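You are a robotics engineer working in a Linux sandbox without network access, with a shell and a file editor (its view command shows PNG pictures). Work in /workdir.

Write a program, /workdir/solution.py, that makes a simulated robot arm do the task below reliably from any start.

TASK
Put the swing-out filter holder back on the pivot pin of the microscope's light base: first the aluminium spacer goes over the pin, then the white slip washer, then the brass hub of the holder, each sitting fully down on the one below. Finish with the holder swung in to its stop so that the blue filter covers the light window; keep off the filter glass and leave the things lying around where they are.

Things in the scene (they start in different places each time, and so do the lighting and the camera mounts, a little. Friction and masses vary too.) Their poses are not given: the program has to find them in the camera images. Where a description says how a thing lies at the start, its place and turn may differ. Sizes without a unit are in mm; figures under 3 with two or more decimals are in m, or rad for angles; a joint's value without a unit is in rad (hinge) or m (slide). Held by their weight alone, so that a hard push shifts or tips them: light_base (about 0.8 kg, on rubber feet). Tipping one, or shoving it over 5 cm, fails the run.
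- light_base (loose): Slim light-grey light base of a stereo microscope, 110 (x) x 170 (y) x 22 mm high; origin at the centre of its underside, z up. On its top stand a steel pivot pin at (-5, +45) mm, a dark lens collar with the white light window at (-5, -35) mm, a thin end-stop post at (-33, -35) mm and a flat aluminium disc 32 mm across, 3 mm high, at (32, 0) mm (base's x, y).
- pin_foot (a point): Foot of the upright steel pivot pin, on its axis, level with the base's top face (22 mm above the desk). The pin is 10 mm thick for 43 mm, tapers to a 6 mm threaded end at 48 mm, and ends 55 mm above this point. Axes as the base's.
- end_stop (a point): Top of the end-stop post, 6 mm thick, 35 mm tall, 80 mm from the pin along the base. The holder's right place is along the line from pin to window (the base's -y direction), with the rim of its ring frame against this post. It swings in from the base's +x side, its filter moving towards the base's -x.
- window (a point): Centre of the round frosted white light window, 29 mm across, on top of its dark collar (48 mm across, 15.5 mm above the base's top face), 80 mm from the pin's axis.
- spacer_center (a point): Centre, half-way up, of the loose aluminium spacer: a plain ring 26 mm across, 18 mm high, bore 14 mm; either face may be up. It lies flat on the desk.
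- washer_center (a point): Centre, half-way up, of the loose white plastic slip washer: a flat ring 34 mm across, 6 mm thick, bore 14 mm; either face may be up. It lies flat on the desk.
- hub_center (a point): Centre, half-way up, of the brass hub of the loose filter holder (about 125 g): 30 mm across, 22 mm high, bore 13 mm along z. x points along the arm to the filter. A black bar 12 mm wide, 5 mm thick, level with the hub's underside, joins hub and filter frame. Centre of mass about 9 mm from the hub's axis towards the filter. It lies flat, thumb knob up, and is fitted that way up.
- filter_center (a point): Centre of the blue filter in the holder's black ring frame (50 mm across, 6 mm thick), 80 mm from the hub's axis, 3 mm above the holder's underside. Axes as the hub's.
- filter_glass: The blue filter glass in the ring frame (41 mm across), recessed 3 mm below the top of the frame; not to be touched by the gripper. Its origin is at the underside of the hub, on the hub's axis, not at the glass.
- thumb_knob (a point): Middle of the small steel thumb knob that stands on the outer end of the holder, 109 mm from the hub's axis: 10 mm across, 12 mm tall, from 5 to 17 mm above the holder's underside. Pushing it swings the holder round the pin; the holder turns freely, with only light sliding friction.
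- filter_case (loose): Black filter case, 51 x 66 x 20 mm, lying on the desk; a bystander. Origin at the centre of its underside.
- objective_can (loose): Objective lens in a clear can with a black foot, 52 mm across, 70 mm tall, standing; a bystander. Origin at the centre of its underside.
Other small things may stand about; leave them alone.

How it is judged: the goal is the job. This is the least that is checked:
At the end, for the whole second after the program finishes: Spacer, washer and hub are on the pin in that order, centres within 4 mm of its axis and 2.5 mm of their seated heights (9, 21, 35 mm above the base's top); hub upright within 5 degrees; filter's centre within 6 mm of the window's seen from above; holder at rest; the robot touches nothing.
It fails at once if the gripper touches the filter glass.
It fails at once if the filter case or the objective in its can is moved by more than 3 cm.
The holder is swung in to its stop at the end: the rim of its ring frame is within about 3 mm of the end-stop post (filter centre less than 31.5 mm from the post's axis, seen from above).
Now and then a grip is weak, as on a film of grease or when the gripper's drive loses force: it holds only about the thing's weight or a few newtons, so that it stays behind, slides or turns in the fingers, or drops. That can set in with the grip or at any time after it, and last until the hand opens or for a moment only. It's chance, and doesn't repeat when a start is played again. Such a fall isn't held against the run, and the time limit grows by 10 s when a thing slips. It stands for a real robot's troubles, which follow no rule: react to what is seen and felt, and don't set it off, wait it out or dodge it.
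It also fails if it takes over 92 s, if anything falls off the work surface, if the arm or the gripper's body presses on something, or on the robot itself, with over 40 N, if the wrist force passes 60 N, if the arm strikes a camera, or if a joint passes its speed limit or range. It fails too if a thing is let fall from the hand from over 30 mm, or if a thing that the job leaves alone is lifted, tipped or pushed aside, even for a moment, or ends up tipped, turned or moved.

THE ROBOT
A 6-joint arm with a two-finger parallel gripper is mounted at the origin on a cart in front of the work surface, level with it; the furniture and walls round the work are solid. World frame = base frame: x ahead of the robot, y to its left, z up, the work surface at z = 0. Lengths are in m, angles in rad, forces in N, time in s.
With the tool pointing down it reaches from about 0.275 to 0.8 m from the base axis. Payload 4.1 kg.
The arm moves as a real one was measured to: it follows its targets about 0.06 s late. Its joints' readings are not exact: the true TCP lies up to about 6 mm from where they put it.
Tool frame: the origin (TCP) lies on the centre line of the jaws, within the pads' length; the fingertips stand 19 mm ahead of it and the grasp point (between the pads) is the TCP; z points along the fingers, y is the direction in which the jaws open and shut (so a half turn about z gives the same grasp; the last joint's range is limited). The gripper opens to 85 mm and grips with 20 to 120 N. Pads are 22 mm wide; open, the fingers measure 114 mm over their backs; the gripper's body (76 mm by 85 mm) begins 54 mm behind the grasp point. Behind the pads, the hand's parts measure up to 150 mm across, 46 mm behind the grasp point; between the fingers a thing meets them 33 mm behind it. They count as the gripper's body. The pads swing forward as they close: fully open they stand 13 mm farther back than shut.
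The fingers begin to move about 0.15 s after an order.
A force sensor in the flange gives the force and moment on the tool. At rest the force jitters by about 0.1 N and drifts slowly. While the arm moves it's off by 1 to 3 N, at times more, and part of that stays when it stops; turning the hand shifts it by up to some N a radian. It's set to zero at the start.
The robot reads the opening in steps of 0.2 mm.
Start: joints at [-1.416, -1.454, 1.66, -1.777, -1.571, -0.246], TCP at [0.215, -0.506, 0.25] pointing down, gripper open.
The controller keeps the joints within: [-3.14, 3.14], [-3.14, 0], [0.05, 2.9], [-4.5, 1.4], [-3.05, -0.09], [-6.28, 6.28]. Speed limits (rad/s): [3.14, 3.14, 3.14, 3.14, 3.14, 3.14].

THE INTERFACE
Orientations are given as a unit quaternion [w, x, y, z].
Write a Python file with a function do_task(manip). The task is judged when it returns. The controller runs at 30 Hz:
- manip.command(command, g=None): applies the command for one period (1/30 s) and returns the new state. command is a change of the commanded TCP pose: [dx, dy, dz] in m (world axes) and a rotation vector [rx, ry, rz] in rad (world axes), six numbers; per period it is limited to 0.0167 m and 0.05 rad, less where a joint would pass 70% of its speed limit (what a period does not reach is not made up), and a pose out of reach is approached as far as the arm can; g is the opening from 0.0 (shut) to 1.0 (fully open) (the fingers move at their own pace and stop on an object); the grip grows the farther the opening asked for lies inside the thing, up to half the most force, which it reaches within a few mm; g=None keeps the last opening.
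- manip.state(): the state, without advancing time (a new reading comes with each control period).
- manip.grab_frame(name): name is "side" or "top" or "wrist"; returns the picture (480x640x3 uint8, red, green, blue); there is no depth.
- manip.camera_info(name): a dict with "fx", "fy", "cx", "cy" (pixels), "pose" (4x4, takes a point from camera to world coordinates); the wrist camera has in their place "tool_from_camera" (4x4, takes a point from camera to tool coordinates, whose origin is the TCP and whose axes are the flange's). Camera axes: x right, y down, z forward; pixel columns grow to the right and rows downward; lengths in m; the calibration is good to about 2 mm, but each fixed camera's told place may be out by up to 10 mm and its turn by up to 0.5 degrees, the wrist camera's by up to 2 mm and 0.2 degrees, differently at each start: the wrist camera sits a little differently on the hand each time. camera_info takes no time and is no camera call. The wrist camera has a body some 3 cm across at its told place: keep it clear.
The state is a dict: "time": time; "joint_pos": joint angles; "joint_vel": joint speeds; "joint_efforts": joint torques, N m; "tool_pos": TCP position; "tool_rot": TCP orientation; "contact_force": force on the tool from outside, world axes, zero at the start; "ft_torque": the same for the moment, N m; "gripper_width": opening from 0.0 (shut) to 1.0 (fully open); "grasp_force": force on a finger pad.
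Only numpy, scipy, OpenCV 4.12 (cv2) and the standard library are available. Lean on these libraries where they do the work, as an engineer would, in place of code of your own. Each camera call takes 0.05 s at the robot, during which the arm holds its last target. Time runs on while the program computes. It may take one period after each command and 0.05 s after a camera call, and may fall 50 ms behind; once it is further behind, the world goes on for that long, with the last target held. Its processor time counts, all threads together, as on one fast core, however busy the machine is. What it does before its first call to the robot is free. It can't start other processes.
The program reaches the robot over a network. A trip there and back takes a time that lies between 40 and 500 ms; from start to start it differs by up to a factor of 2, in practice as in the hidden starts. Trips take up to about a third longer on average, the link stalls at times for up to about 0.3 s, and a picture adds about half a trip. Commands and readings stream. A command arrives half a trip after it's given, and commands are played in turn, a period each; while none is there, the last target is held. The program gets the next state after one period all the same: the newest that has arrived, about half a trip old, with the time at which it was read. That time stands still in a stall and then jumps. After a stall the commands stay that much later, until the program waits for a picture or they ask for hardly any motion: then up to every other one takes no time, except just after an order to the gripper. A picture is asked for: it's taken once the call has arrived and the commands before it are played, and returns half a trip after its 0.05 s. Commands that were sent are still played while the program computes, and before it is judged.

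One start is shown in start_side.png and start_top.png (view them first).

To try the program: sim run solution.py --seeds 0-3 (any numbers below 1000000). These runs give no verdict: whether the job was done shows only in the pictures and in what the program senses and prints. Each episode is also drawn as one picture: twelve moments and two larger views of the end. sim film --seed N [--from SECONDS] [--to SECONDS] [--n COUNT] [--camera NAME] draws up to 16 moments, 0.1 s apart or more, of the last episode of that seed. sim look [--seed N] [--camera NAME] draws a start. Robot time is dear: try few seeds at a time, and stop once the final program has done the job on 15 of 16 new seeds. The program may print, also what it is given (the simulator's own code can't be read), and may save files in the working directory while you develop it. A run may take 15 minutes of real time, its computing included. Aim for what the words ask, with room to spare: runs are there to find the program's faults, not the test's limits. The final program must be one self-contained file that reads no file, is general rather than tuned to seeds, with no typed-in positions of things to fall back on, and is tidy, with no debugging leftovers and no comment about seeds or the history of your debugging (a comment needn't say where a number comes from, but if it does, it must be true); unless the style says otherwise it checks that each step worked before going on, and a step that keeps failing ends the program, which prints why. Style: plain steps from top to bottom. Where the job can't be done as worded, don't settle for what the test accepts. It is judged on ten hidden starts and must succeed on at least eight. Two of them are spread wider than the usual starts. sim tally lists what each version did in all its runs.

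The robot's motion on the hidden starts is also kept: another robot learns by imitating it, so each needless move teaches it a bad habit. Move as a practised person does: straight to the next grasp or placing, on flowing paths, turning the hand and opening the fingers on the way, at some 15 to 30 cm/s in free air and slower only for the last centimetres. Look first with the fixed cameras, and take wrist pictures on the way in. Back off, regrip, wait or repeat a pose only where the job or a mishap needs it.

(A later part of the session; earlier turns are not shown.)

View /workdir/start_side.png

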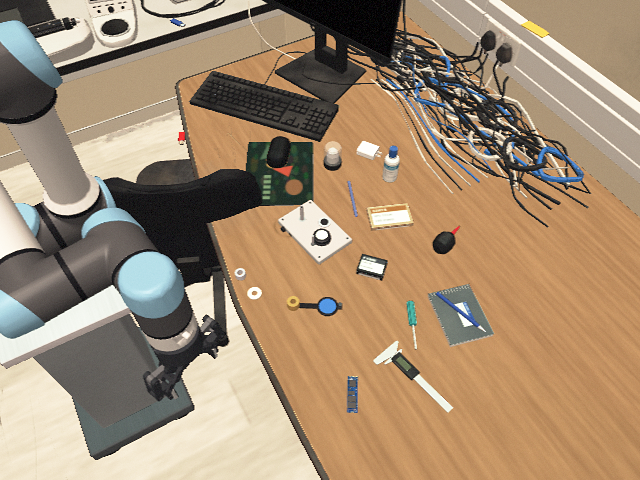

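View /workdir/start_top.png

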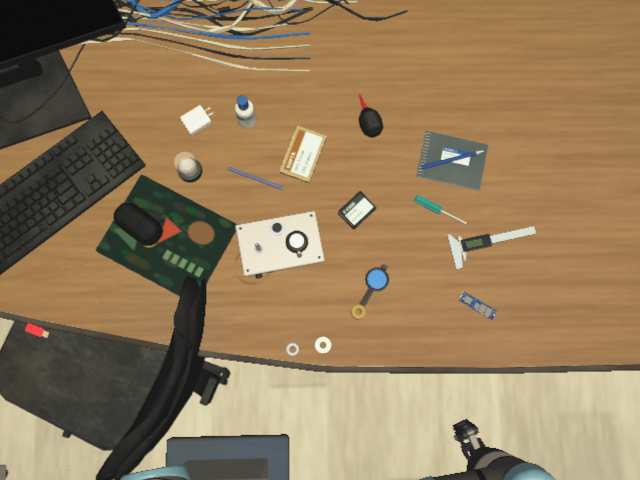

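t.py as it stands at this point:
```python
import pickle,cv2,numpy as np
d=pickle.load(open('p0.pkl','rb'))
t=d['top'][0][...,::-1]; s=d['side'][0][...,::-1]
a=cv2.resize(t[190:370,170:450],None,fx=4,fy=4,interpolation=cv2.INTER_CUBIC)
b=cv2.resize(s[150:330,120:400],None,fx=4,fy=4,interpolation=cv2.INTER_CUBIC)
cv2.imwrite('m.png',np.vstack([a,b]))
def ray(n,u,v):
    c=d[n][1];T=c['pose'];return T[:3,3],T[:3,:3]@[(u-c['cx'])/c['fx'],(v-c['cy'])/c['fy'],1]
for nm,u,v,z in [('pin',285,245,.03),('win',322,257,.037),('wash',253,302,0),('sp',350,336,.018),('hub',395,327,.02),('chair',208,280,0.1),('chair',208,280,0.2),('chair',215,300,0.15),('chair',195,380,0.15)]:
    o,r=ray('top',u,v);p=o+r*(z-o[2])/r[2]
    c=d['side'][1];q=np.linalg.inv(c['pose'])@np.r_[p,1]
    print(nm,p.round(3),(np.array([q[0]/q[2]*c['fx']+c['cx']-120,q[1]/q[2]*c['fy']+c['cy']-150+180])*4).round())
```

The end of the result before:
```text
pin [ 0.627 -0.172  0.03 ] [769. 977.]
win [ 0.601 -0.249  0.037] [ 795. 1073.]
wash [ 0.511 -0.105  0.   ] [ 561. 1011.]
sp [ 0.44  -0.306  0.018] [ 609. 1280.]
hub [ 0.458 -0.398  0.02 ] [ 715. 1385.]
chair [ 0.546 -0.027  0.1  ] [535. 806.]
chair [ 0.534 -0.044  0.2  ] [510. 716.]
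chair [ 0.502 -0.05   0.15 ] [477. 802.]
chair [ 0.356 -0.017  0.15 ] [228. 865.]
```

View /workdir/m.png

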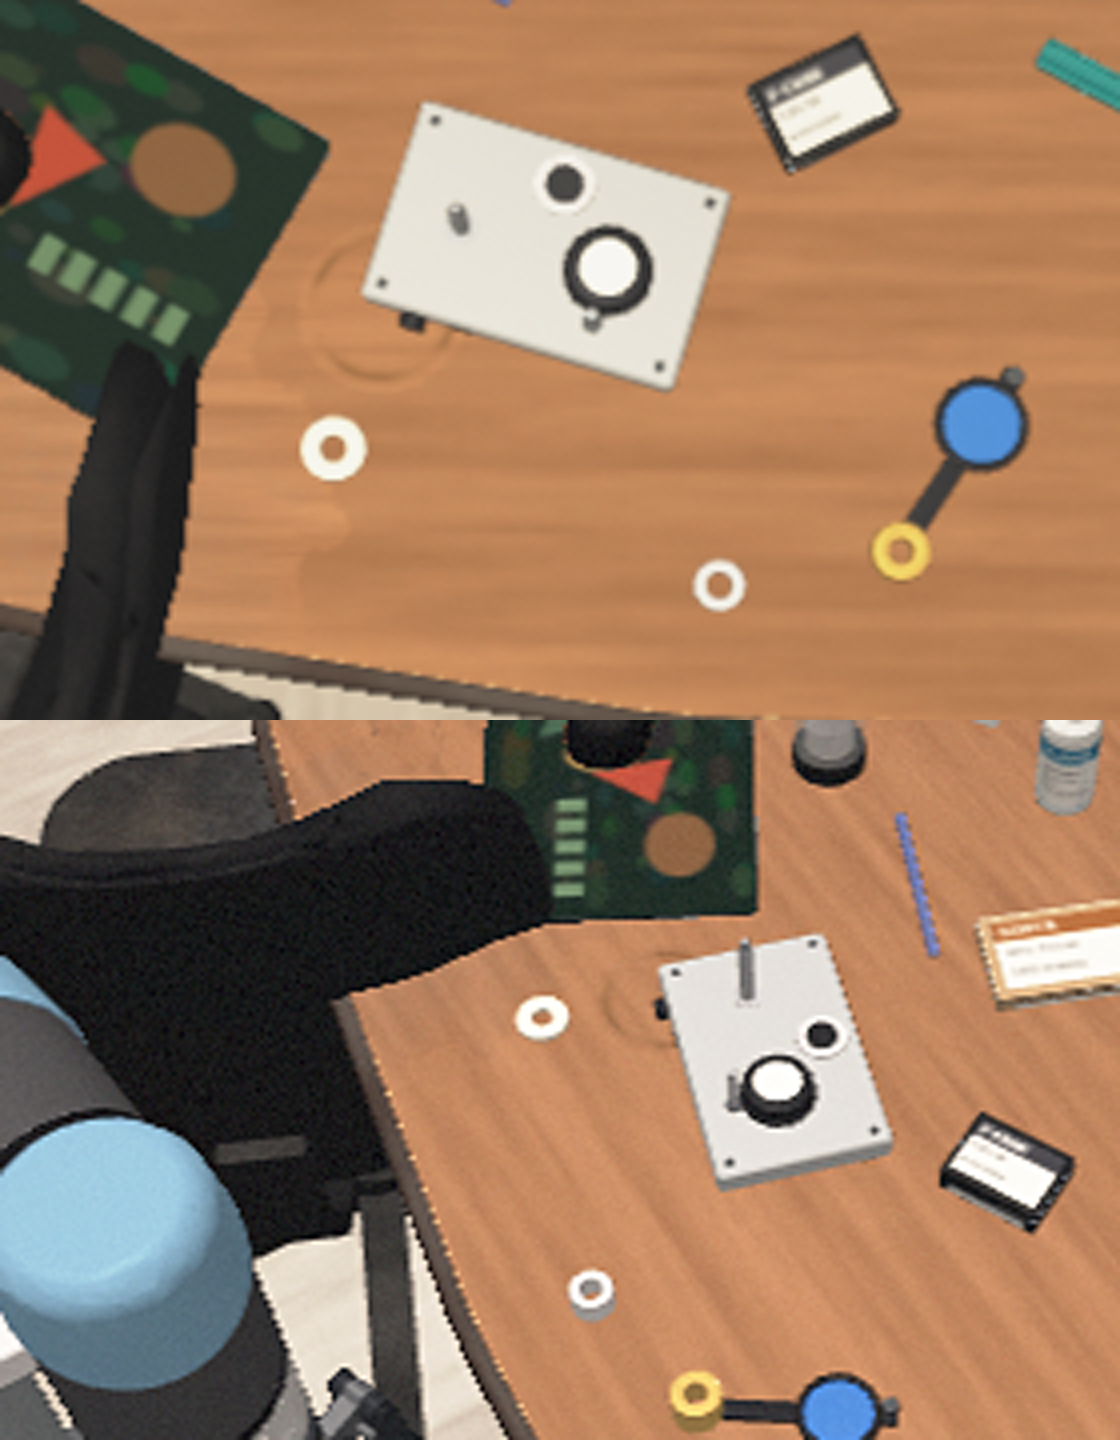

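```bash
cd /workdir; mkdir -p looks; for s in $(seq 0 39); do f=$(sim look --seed $s --camera top | awk '{print $2}'); mv $f looks/$s.png; done
python3 -c "
import cv2,numpy as np
I=[cv2.imread(f'looks/{i}.png')[130:370,170:490] for i in range(6,36)]
cv2.imwrite('m.png',np.vstack([np.hstack(I[k:k+5]) for k in range(0,30,5)]))"
```

View /workdir/m.png

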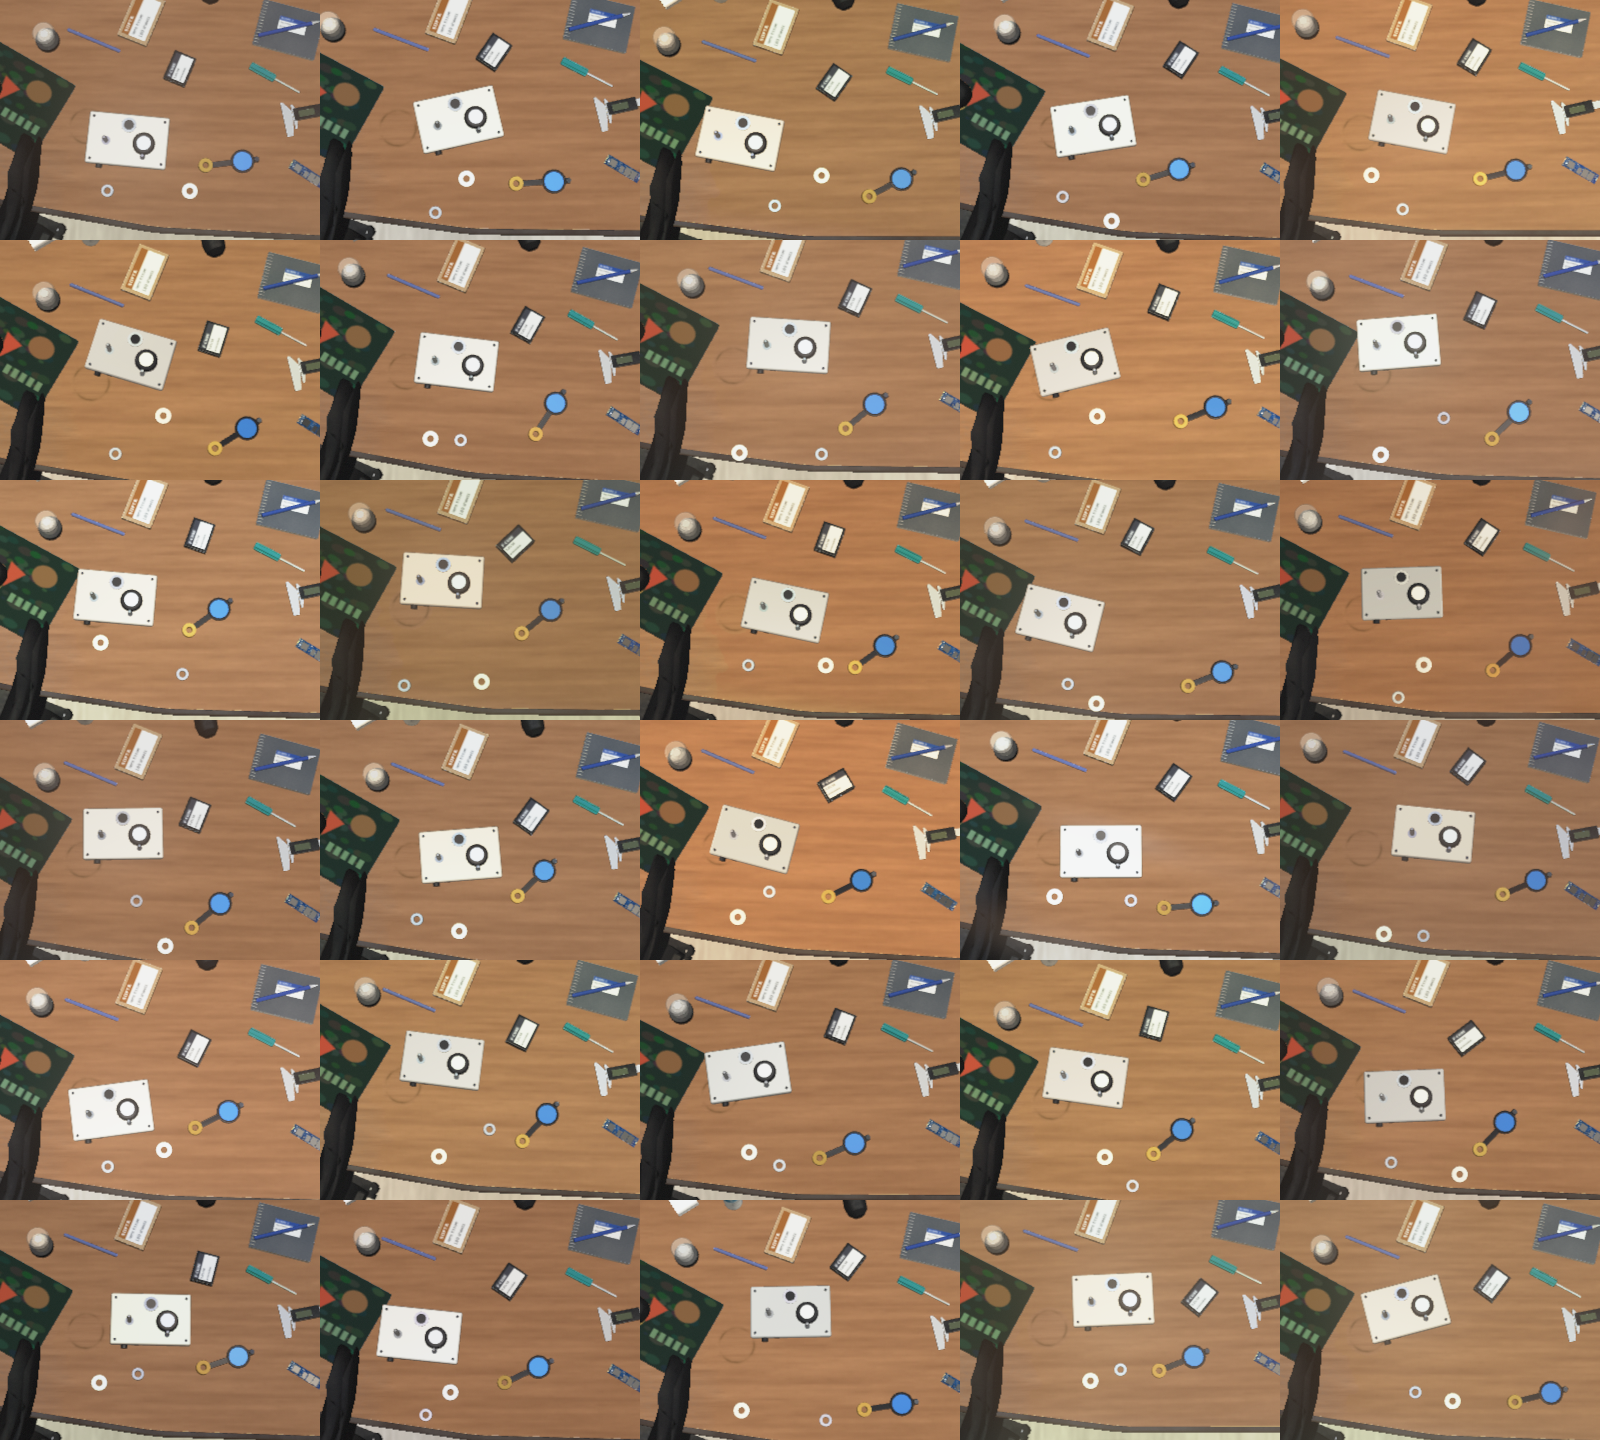

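```bash
cd /workdir; cat > core.py <<'E'
import numpy as np, cv2
from scipy.spatial.transform import Rotation
from scipy.optimize import least_squares
cv2.setNumThreads(1)
MM=1e-3; DT=1/30
def rot2(a): return np.array([[np.cos(a),-np.sin(a)],[np.sin(a),np.cos(a)]])
def wrap(a): return (a+np.pi)%(2*np.pi)-np.pi
class View:
    def __init__(s,image,info,pose):
        s.image=image; s.pose=pose
        s.K=np.array([[info['fx'],0,info['cx']],[0,info['fy'],info['cy']],[0,0,1]])
        s.P=s.K@np.linalg.inv(pose)[:3]
    def project(s,p):
        q=p@s.P[:,:3].T+s.P[:,3]; return q[...,:2]/q[...,2:]
    def plan(s,z,corner,size,step):
        H=s.P@np.array([[step,0,corner[0]],[0,step,corner[1]],[0,0,z],[0,0,1]])
        return cv2.warpPerspective(s.image,H,size,flags=cv2.INTER_LINEAR|cv2.WARP_INVERSE_MAP).astype(np.float32)
def radial(step,radii,values):
    n=int(radii[-1]/step); y,x=np.mgrid[-n:n+1,-n:n+1]; r=np.hypot(x,y)*step
    t=np.full(r.shape,values[-1],np.float32)
    for R,a,b in zip(radii[:-1],values[:-1],values[1:]): t+=((a-b)*np.clip((R-r)/(1.5*step)+.5,0,1)).astype(np.float32)
    return t
def match(ch,t):
    n=len(t)//2
    return np.pad(cv2.matchTemplate(ch,t,cv2.TM_CCOEFF_NORMED),n)
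def peak(sc):
    _,v,_,l=cv2.minMaxLoc(sc); return np.array(l,float),v
C=np.array([.28,-.70]);S=(400,560);ST=1.5*MM
def survey(v):
    out={}
    im=v.plan(.0375,C,S,ST); g=im.mean(2)
    l,sc=peak(match(g,radial(ST,[.0145,.024,.030],[1,0,.9])))
    win=C+l*ST
    g=v.plan(.022,C,S,ST)[...,2]
    ang=np.radians(np.arange(0,360,1.))
    e=np.r_[[(sx*55,y,sx,0) for sx in(-1,1) for y in range(-80,81,10)],[(x,sy*85,0,sy) for sy in(-1,1) for x in range(-50,51,10)]]*MM
    def samp(p):
        w=np.array([p@rot2(a).T for a in ang])+win; q=((w-C)/ST).astype(np.float32)
        return cv2.remap(g,q[...,0],q[...,1],cv2.INTER_LINEAR)
    p=e[:,:2]-[-.005,-.035]
    s=(samp(p-3*e[:,2:])-samp(p+3*e[:,2:])).mean(1)
    out['base']=(win,ang[s.argmax()],sc,s.max())
    im=v.plan(.003,C,S,ST)
    l,sc=peak(match(im[...,2]-im[...,0],radial(ST,[.0205,.025,.03],[1,.3,0]))*np.clip((im[...,2]-im[...,0])/40,0,1)); f=C+l*ST
    im=v.plan(.022,C,S,ST); m=match(im[...,0]+im[...,1]-2*im[...,2],radial(ST,[.0065,.015,.02],[0,1,0]))
    y,x=np.mgrid[:S[1],:S[0]]; d=np.hypot(x-l[0],y-l[1])*ST
    l,s2=peak(m*(abs(d-.08)<.006)); out['holder']=(C+l*ST,f,sc,s2)
    for n,R,h in(('washer',.017,.006),('spacer',.013,.018)):
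        m=match(v.plan(h,C,S,ST)[...,2],radial(ST,[.007,R,R+.007],[0,1,0]))
        l,sc=peak(m); cv2.circle(m,tuple(l.astype(int).tolist()),15,0,-1)
        out[n]=(C+l*ST,sc,peak(m)[1])
    return out
def tool_pose(s):
    T=np.eye(4);T[:3,:3]=Rotation.from_quat(s['tool_rot'],scalar_first=True).as_matrix();T[:3,3]=s['tool_pos'];return T
E
cat > t.py <<'E'
from core import *
import pickle,time
np.set_printoptions(precision=3,suppress=True)
d=pickle.load(open('p0.pkl','rb'));c=d['top'][1]
print(np.abs(d['top'][0].astype(int)-cv2.imread('looks/0.png')[...,::-1]).mean())
for s in range(40):
    t=time.time();o=survey(View(cv2.imread(f'looks/{s}.png')[...,::-1].copy(),c,c['pose']))
    print(s,round(time.time()-t,2),*[np.hstack(v) for v in o.values()])
E
python3 t.py
```

```text
0.5622916666666666
0 0.08 [  0.601  -0.248   5.986   0.927 107.562] [ 0.457 -0.397  0.524 -0.443  0.969  0.816] [ 0.511 -0.104  0.973  0.739] [ 0.441 -0.305  0.969  0.76 ]
1 0.05 [  0.622  -0.244   6.144   0.929 100.386] [ 0.542 -0.334  0.603 -0.388  0.963  0.742] [ 0.51  -0.268  0.982  0.739] [ 0.499 -0.154  0.953  0.712]
2 0.05 [ 0.633 -0.209  6.056  0.899 85.322] [ 0.534 -0.376  0.606 -0.41   0.971  0.851] [ 0.465 -0.11   0.978  0.765] [ 0.428 -0.218  0.968  0.737]
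3 0.05 [ 0.592 -0.269  0.052  0.92  98.772] [ 0.487 -0.385  0.501 -0.464  0.973  0.78 ] [ 0.474 -0.119  0.978  0.75 ] [ 0.504 -0.299  0.968  0.73 ]
4 0.05 [  0.588  -0.197   6.056   0.916 117.918] [ 0.514 -0.31   0.579 -0.358  0.978  0.843] [ 0.431 -0.158  0.978  0.738] [ 0.42  -0.256  0.97   0.693]
5 0.05 [ 0.634 -0.257  6.039  0.888 87.601] [ 0.465 -0.385  0.516 -0.446  0.973  0.88 ] [ 0.526 -0.212  0.969  0.754] [ 0.529 -0.139  0.962  0.733]
6 0.05 [ 0.568 -0.23   6.178  0.921 90.907] [ 0.524 -0.358  0.535 -0.437  0.985  0.868] [ 0.472 -0.326  0.972  0.755] [ 0.472 -0.155  0.946  0.74 ]
7 0.05 [  0.622  -0.256   0.209   0.914 125.263] [ 0.487 -0.338  0.493 -0.418  0.983  0.911] [ 0.498 -0.236  0.982  0.721] [ 0.428 -0.173  0.958  0.71 ]
8 0.05 [ 0.568 -0.173  6.074  0.914 97.706] [ 0.46  -0.406  0.498 -0.476  0.975  0.803] [ 0.505 -0.31   0.968  0.764] [ 0.442 -0.212  0.975  0.741]
9 0.05 [ 0.607 -0.242  0.157  0.877 99.755] [ 0.496 -0.311  0.519 -0.388  0.98   0.859] [ 0.412 -0.247  0.968  0.749] [ 0.46  -0.146  0.971  0.721]
10 0.05 [ 0.604 -0.239  6.091  0.931 78.151] [ 0.498 -0.346  0.516 -0.422  0.975  0.853] [ 0.505 -0.122  0.973  0.774] [ 0.434 -0.188  0.961  0.755]
11 0.05 [ 0.616 -0.236  5.986  0.906 96.179] [ 0.436 -0.376  0.478 -0.445  0.973  0.818] [ 0.504 -0.271  0.976  0.739] [ 0.425 -0.173  0.968  0.703]
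12 0.05 [ 0.606 -0.25   6.161  0.903 91.547] [ 0.465 -0.379  0.53  -0.422  0.973  0.84 ] [ 0.457 -0.161  0.971  0.759] [ 0.453 -0.224  0.963  0.737]
13 0.05 [  0.643  -0.275   6.213   0.931 111.585] [ 0.477 -0.358  0.528 -0.421  0.972  0.859] [ 0.428 -0.14   0.904  0.725] [ 0.425 -0.308  0.958  0.754]
14 0.05 [  0.619  -0.206   0.244   0.914 109.988] [ 0.492 -0.388  0.522 -0.464  0.971  0.825] [ 0.504 -0.217  0.978  0.737] [ 0.428 -0.131  0.978  0.703]
15 0.05 [  0.653  -0.212   0.07    0.891 121.6  ] [ 0.456 -0.37   0.513 -0.43   0.972  0.873] [ 0.424 -0.142  0.981  0.71 ] [ 0.499 -0.272  0.966  0.683]
16 0.05 [ 0.616 -0.205  6.178  0.897 92.181] [ 0.556 -0.325  0.603 -0.389  0.973  0.848] [ 0.532 -0.14   0.97   0.751] [ 0.466 -0.31   0.965  0.728]
17 0.05 [ 0.653 -0.221  6.213  0.903 97.674] [ 0.55  -0.35   0.601 -0.413  0.975  0.844] [ 0.451 -0.268  0.982  0.741] [ 0.442 -0.109  0.969  0.766]
18 0.05 [ 0.586 -0.265  6.074  0.918 72.538] [ 0.48  -0.377  0.526 -0.442  0.964  0.803] [ 0.484 -0.317  0.971  0.769] [ 0.484 -0.158  0.95   0.749]
19 0.05 [ 0.568 -0.172  6.039  0.91  74.844] [ 0.442 -0.403  0.471 -0.476  0.979  0.869] [ 0.406 -0.215  0.972  0.76 ] [ 0.445 -0.157  0.963  0.742]
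20 0.05 [ 0.63  -0.22   0.035  0.922 85.319] [ 0.472 -0.373  0.524 -0.433  0.968  0.817] [ 0.486 -0.23   0.977  0.766] [ 0.418 -0.179  0.971  0.724]
21 0.05 [ 0.628 -0.221  0.017  0.892 83.348] [ 0.438 -0.328  0.489 -0.389  0.973  0.849] [ 0.402 -0.275  0.973  0.76 ] [ 0.493 -0.215  0.958  0.734]
22 0.05 [ 0.586 -0.257  0.087  0.897 87.379] [ 0.502 -0.341  0.556 -0.4    0.969  0.88 ] [ 0.431 -0.221  0.979  0.76 ] [ 0.456 -0.134  0.963  0.732]
23 0.05 [ 0.607 -0.203  6.021  0.921 82.861] [ 0.501 -0.322  0.536 -0.394  0.966  0.764] [ 0.46  -0.136  0.978  0.775] [ 0.511 -0.2    0.956  0.731]
24 0.06 [  0.589  -0.26    0.      0.896 125.58 ] [ 0.478 -0.353  0.486 -0.434  0.98   0.839] [ 0.502 -0.128  0.982  0.717] [ 0.493 -0.287  0.956  0.674]
25 0.07 [ 0.624 -0.284  6.178  0.905 73.906] [ 0.507 -0.392  0.536 -0.466  0.978  0.881] [ 0.425 -0.149  0.967  0.774] [ 0.421 -0.23   0.965  0.737]
26 0.07 [  0.556  -0.197   0.14    0.913 108.126] [ 0.52  -0.337  0.556 -0.409  0.976  0.837] [ 0.475 -0.272  0.981  0.738] [ 0.441 -0.157  0.961  0.711]
27 0.07 [ 0.651 -0.218  6.144  0.891 79.303] [ 0.492 -0.352  0.55  -0.406  0.964  0.791] [ 0.462 -0.179  0.977  0.77 ] [ 0.517 -0.284  0.948  0.737]
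28 0.07 [  0.635  -0.191   0.14    0.898 118.011] [ 0.459 -0.304  0.489 -0.377  0.976  0.802] [ 0.471 -0.158  0.973  0.737] [ 0.442 -0.221  0.961  0.716]
29 0.05 [ 0.615 -0.227  6.144  0.911 93.963] [ 0.466 -0.332  0.517 -0.394  0.97   0.803] [ 0.46  -0.233  0.98   0.756] [ 0.402 -0.289  0.954  0.727]
30 0.05 [ 0.582 -0.226  0.035  0.914 77.478] [ 0.475 -0.346  0.532 -0.4    0.965  0.786] [ 0.425 -0.305  0.963  0.77 ] [ 0.448 -0.164  0.959  0.736]
31 0.05 [ 0.615 -0.28   6.248  0.885 93.37 ] [ 0.52  -0.353  0.544 -0.428  0.978  0.881] [ 0.49  -0.139  0.967  0.758] [ 0.507 -0.218  0.953  0.735]
32 0.07 [  0.58   -0.173   6.178   0.917 125.208] [ 0.49  -0.314  0.523 -0.386  0.978  0.791] [ 0.471 -0.203  0.975  0.75 ] [ 0.423 -0.154  0.946  0.717]
33 0.06 [ 0.633 -0.278  0.017  0.903 93.534] [ 0.434 -0.395  0.447 -0.475  0.981  0.856] [ 0.433 -0.143  0.973  0.749] [ 0.412 -0.316  0.951  0.725]
34 0.05 [  0.658  -0.284   0.035   0.919 101.313] [ 0.514 -0.344  0.544 -0.419  0.982  0.888] [ 0.493 -0.203  0.977  0.744] [ 0.516 -0.265  0.966  0.713]
35 0.05 [ 0.647 -0.227  0.262  0.905 97.467] [ 0.45  -0.416  0.469 -0.494  0.982  0.855] [ 0.453 -0.29   0.974  0.755] [ 0.469 -0.214  0.972  0.721]
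36 0.07 [  0.535  -0.247   6.231   0.91  102.074] [ 0.513 -0.41   0.528 -0.488  0.983  0.875] [ 0.43  -0.16   0.983  0.747] [ 0.393 -0.293  0.968  0.712]
37 0.06 [  0.604  -0.26    0.      0.911 106.335] [ 0.517 -0.331  0.553 -0.403  0.978  0.809] [ 0.501 -0.257  0.974  0.75 ] [ 0.424 -0.128  0.957  0.715]
38 0.05 [  0.552  -0.248   0.07    0.927 115.5  ] [ 0.484 -0.391  0.532 -0.457  0.976  0.859] [ 0.412 -0.287  0.982  0.735] [ 0.436 -0.148  0.973  0.692]
39 0.06 [  0.627  -0.257   6.109   0.904 118.082] [ 0.541 -0.352  0.583 -0.421  0.978  0.88 ] [ 0.469 -0.221  0.975  0.73 ] [ 0.483 -0.302  0.972  0.693]
```

```bash
cd /workdir; cat core.py > g1.py; cat >> g1.py <<'E'
import pickle
def down(yaw): return Rotation.from_euler('z',yaw)*Rotation.from_euler('x',np.pi)
def do_task(m):
    log=[];pics=[]
    s=m.state(); cur=[s['tool_pos'].copy(),Rotation.from_quat(s['tool_rot'],scalar_first=True)]
    def step(p,R,g=None):
        s=m.command(np.r_[p-cur[0],(R*cur[1].inv()).as_rotvec()],g); cur[:]=[p,R]; log.append((p,g,s)); return s
    def go(p,yaw,g=None,v=.2):
        p=np.array(p,float);p0,R0=cur; rv=(down(yaw)*R0.inv()).as_rotvec()
        n=int(max(np.linalg.norm(p-p0)/v,np.linalg.norm(rv)/.7,.4)*30)
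        for i in range(1,n+1):
            t=i/n;t=t*t*(3-2*t); step(p0+(p-p0)*t,Rotation.from_rotvec(rv*t)*R0,g)
    def hold(n,g=None):
        for i in range(n): step(*cur,g)
    def pic(name):
        t=m.state()['time']; im=m.grab_frame('wrist'); s=m.state(); pics.append((name,im,s,cur[0].copy())); print(name,t,s['time'],(s['tool_pos']-cur[0])*1e3)
    c=m.camera_info('top'); o=survey(View(m.grab_frame('top'),c,c['pose'])); print(o)
    Y=-np.pi/2
    go([*o['spacer'][0],.08],Y,.55); pic('sp80'); hold(8); pic('sp80b')
    go([*o['spacer'][0],.055],Y); hold(3);pic('sp55')
    go([*o['washer'][0]+[0,-.01],.06],Y); hold(3);pic('w60')
    h,f=o['holder'][:2]; hy=np.arctan2(*(f-h)[::-1])
    go([*h,.07],hy); hold(3);pic('h70')
    win,a=o['base'][:2]; pin=win+rot2(a)@[0,.08]
    go([*h,.12],hy); go([*pin,.12],a+Y); hold(3);pic('b120')
    go([*pin,.105],a+Y); hold(3);pic('b105')
    e=(o['spacer'][0]+o['washer'][0])/2
    go([*e,.1],Y)
    for g in (0.,.4):
        go([*e,.03],Y,g); hold(15); pic('g%g'%g)
        f0=m.state()['contact_force'].copy()
        for i in range(200):
            s=step(cur[0]-[0,0,.00015],cur[1])
            if s['contact_force'][2]-f0[2]>4: break
        hold(12); s=m.state(); print('touch',g,cur[0],s['tool_pos'],s['contact_force']-f0,s['gripper_width'])
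        pic('touch%g'%g)
    go([*e,.06],Y)
    pickle.dump((o,m.camera_info('wrist'),pics,log),open('g1.pkl','wb'))
E
sim run g1.py --seeds 0
python3 -c "
import pickle,cv2,numpy as np
o,c,p,l=pickle.load(open('g1.pkl','rb'))
I=[x[1][...,::-1] for x in p]; I=[I[k] for k in (0,2,3,4,5,6,8,10)]
cv2.imwrite('m.png',np.vstack([np.hstack(I[k:k+2]) for k in range(0,8,2)]))"
```

View /workdir/m.png

```text
seed 0: ran (19.97 s)
  peaks (forces smoothed over 0.04 s; joint_speed as a share of its limit): {'wrist_N': 22.84, 'joint_speed': 0.47}
  printed:
    {'base': (array([ 0.601 , -0.2485]), np.float64(5.98647933434055), 0.9270094633102417, np.float32(107.6776)), 'holder': (array([ 0.457, -0.397]), array([ 0.5245, -0.4435]), 0.9686130285263062, 0.8160655498504639), 'washer': (array([ 0.511 , -0.1045]), 0.9729174971580505, 0.739061176776886), 'spacer': (array([ 0.4405, -0.3055]), 0.9692613482475281, 0.7600888013839722)}
    sp80 1.85 2.05 [ 0.0730292   0.16397505 -0.11416239]
    sp80b 2.3083 2.4583 [ 0.0145299  -0.02022403  0.01226123]
    sp55 2.9583 3.1083 [-0.00253935 -0.01950875 -0.03210423]
    w60 4.2083 4.35 [0.04877319 0.1125004  0.01860469]
    h70 5.8917 6.0417 [-0.02007807 -0.0584552  -0.01639956]
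    b120 8.35 8.5 [ 0.02186058  0.02888778 -0.01327751]
    b105 9.0 9.1417 [-0.02012234 -0.01788395 -0.0508966 ]
    g0 10.775 10.9417 [ 0.00764935 -0.01256645  0.02293988]
    touch 0.0 [ 0.47575 -0.205    0.01905] [ 0.47580485 -0.20504321  0.01953711] [-6.98811261  4.57492913 15.24148671] 0.0
    touch0 13.7833 13.9333 [ 0.08854248 -0.04271433  0.54775506]
    g0.4 14.8333 14.9667 [ 0.00887982 -0.01768461  0.02929533]
    touch 0.4 [ 0.47575 -0.205    0.018  ] [ 0.4758599  -0.20506799  0.01870688] [-8.12781867  5.89324015 19.64454317] 0.40081967213114755
    touch0.4 18.0417 18.2 [ 0.09074645 -0.06064575  0.67610501]
seed 0 drawn, picture: /workdir/pics/film_2_0.png
1 run
```

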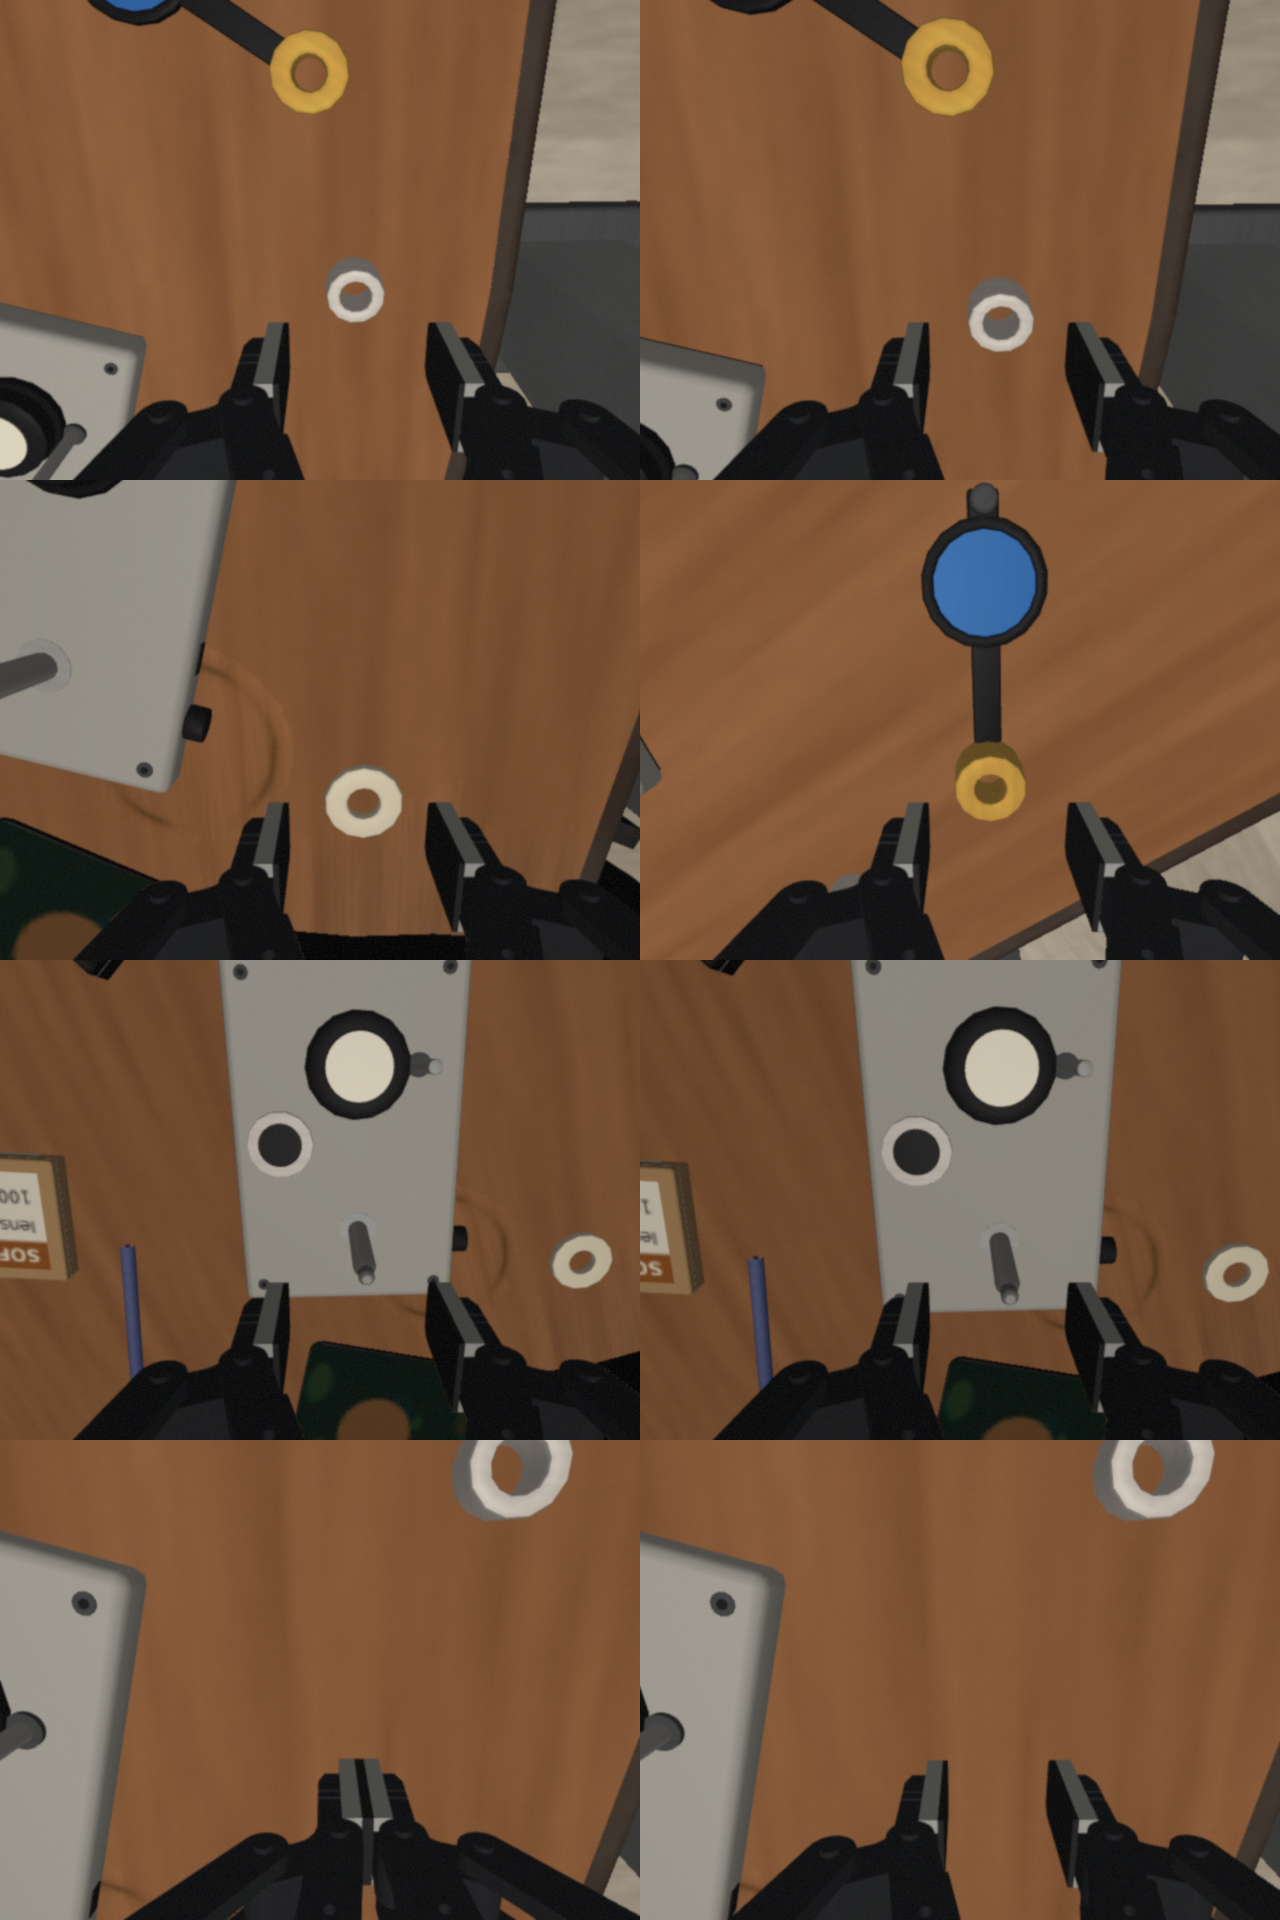

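```bash
cd /workdir; cat > t.py <<'E'
from core import *
import pickle
o,c,p,l=pickle.load(open('g1.pkl','rb'))
z=lambda im,x,y,w,h,f:cv2.resize(im[y:y+h,x:x+w,::-1],None,fx=f,fy=f,interpolation=cv2.INTER_CUBIC)
a=z(p[2][1],240,260,240,200,4); b=z(p[5][1],220,160,240,200,4); cc=z(p[5][1],260,0,240,200,4); d=z(p[3][1],240,260,240,200,4)
cv2.imwrite('m.png',np.vstack([np.hstack([a,b]),np.hstack([cc,d])]))
for i in range(0,len(l),4)[:22]: print(round(l[i][2]['time'],2),l[i][1],round(l[i][2]['gripper_width']*85,2),l[i][2]['contact_force'].round(1),((l[i][2]['tool_pos']-l[i][0])*1e3).round(1))
print(sorted(set(round(x[2]['gripper_width']*85,2) for x in l)))
for x in l[-60:-15:2]: print(round(x[0][2]*1e3,2),round(x[2]['tool_pos'][2]*1e3,2),x[2]['contact_force'].round(1))
E
python3 t.py
```

View /workdir/m.png

```text
0.15 0.55 85.01 [-0.   0.1 -0.1] [-0.2 -0.2  0.2]
0.27 0.55 85.01 [-0.5 -0.8  0.3] [-5.3 -4.8  4. ]
0.42 0.55 73.98 [-1.8 -1.2  0.8] [-13.5 -12.   10.1]
0.55 0.55 55.16 [-0.6 -0.1 -0.7] [-20.6 -18.5  15.6]
0.68 0.55 46.72 [-1.5  0.   0.5] [-26.9 -24.   20.3]
0.82 0.55 46.72 [-1.2 -0.4  0.7] [-29.3 -26.2  22.1]
0.95 0.55 46.72 [-0.1 -1.2 -0.6] [-31.4 -28.   23.7]
1.07 0.55 46.72 [0.6 0.6 0.2] [-33.6 -30.   25.3]
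1.22 0.55 46.72 [ 2.2 -0.1 -0.9] [-31.  -27.6  23.4]
1.35 0.55 46.72 [ 1.1  0.2 -1.5] [-28.5 -25.4  21.6]
1.48 0.55 46.72 [ 2.1 -0.2  0.3] [-24.5 -21.8  18.5]
1.62 0.55 46.72 [ 2.  -0.1  0.4] [-19.  -16.9  14.4]
1.75 0.55 46.72 [ 2.5  0.1 -0.8] [-12.  -10.6   9. ]
2.08 None 46.72 [ 2.1 -1.  -0.1] [ 0.1  0.1 -0.1]
2.21 None 46.72 [ 1.9 -0.6 -0.3] [ 0.  0. -0.]
2.49 None 46.72 [ 2.1 -0.9 -0.5] [0.  0.  0.5]
2.62 None 46.72 [ 2.4 -1.1  0.7] [ 0.1 -0.1  8.1]
2.75 None 46.72 [ 2.4 -0.4 -0.2] [ 0.1 -0.1 10.8]
2.89 None 46.72 [ 2.4 -1.4 -0.4] [-0.   0.1  2.8]
3.17 None 46.72 [ 2.6 -0.8 -0.2] [-0.9 -2.4 -0.1]
3.3 None 46.72 [ 1.7 -2.6 -0.5] [ -5.8 -15.7  -0.5]
3.44 None 46.72 [ 1.8 -1.9  0.6] [ -9.  -24.4  -0.7]
[0.0, 0.49, 2.43, 4.87, 7.14, 8.6, 12.01, 13.63, 17.03, 19.79, 21.9, 23.52, 25.63, 28.55, 31.8, 33.58, 33.75, 33.91, 34.07, 38.45, 44.29, 46.72, 47.05, 51.43, 55.16, 61.16, 66.03, 69.44, 73.98, 78.36, 83.55, 85.01]
23.25 24.13 [ 1.8 -1.   0.1]
22.95 23.59 [ 2.1 -0.8  0.1]
22.65 23.37 [ 2.5 -0.7 -0.1]
22.35 23.08 [ 2.3 -0.6  0.2]
22.05 22.77 [ 2.2 -0.7  0. ]
21.75 22.5 [ 2.4 -0.7  0.1]
21.45 22.17 [ 2.5 -0.7  0. ]
21.15 21.87 [ 2.2 -1.  -0.1]
20.85 21.54 [ 2.5 -1.2  0.1]
20.55 21.25 [ 2.4 -0.7  0.2]
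20.25 20.98 [ 2.5 -0.6  0.3]
19.95 20.68 [ 2.5 -1.1  0.2]
19.65 20.37 [ 2.4 -0.9  0. ]
19.35 20.09 [ 2.3 -1.  -0. ]
19.05 19.76 [ 2.5 -1.1 -0.2]
18.75 19.46 [ 2.3 -0.9 -0.1]
18.45 19.16 [ 2.3 -1.2  0. ]
18.15 18.9 [ 2.1 -1.3 -0.5]
18.0 18.76 [-1.8  1.8 10.8]
18.0 18.67 [-5.2  4.1 18.4]
18.0 18.66 [-6.5  5.2 20.9]
18.0 18.69 [-6.   4.7 19.6]
18.0 18.66 [-5.9  4.6 19.5]
```

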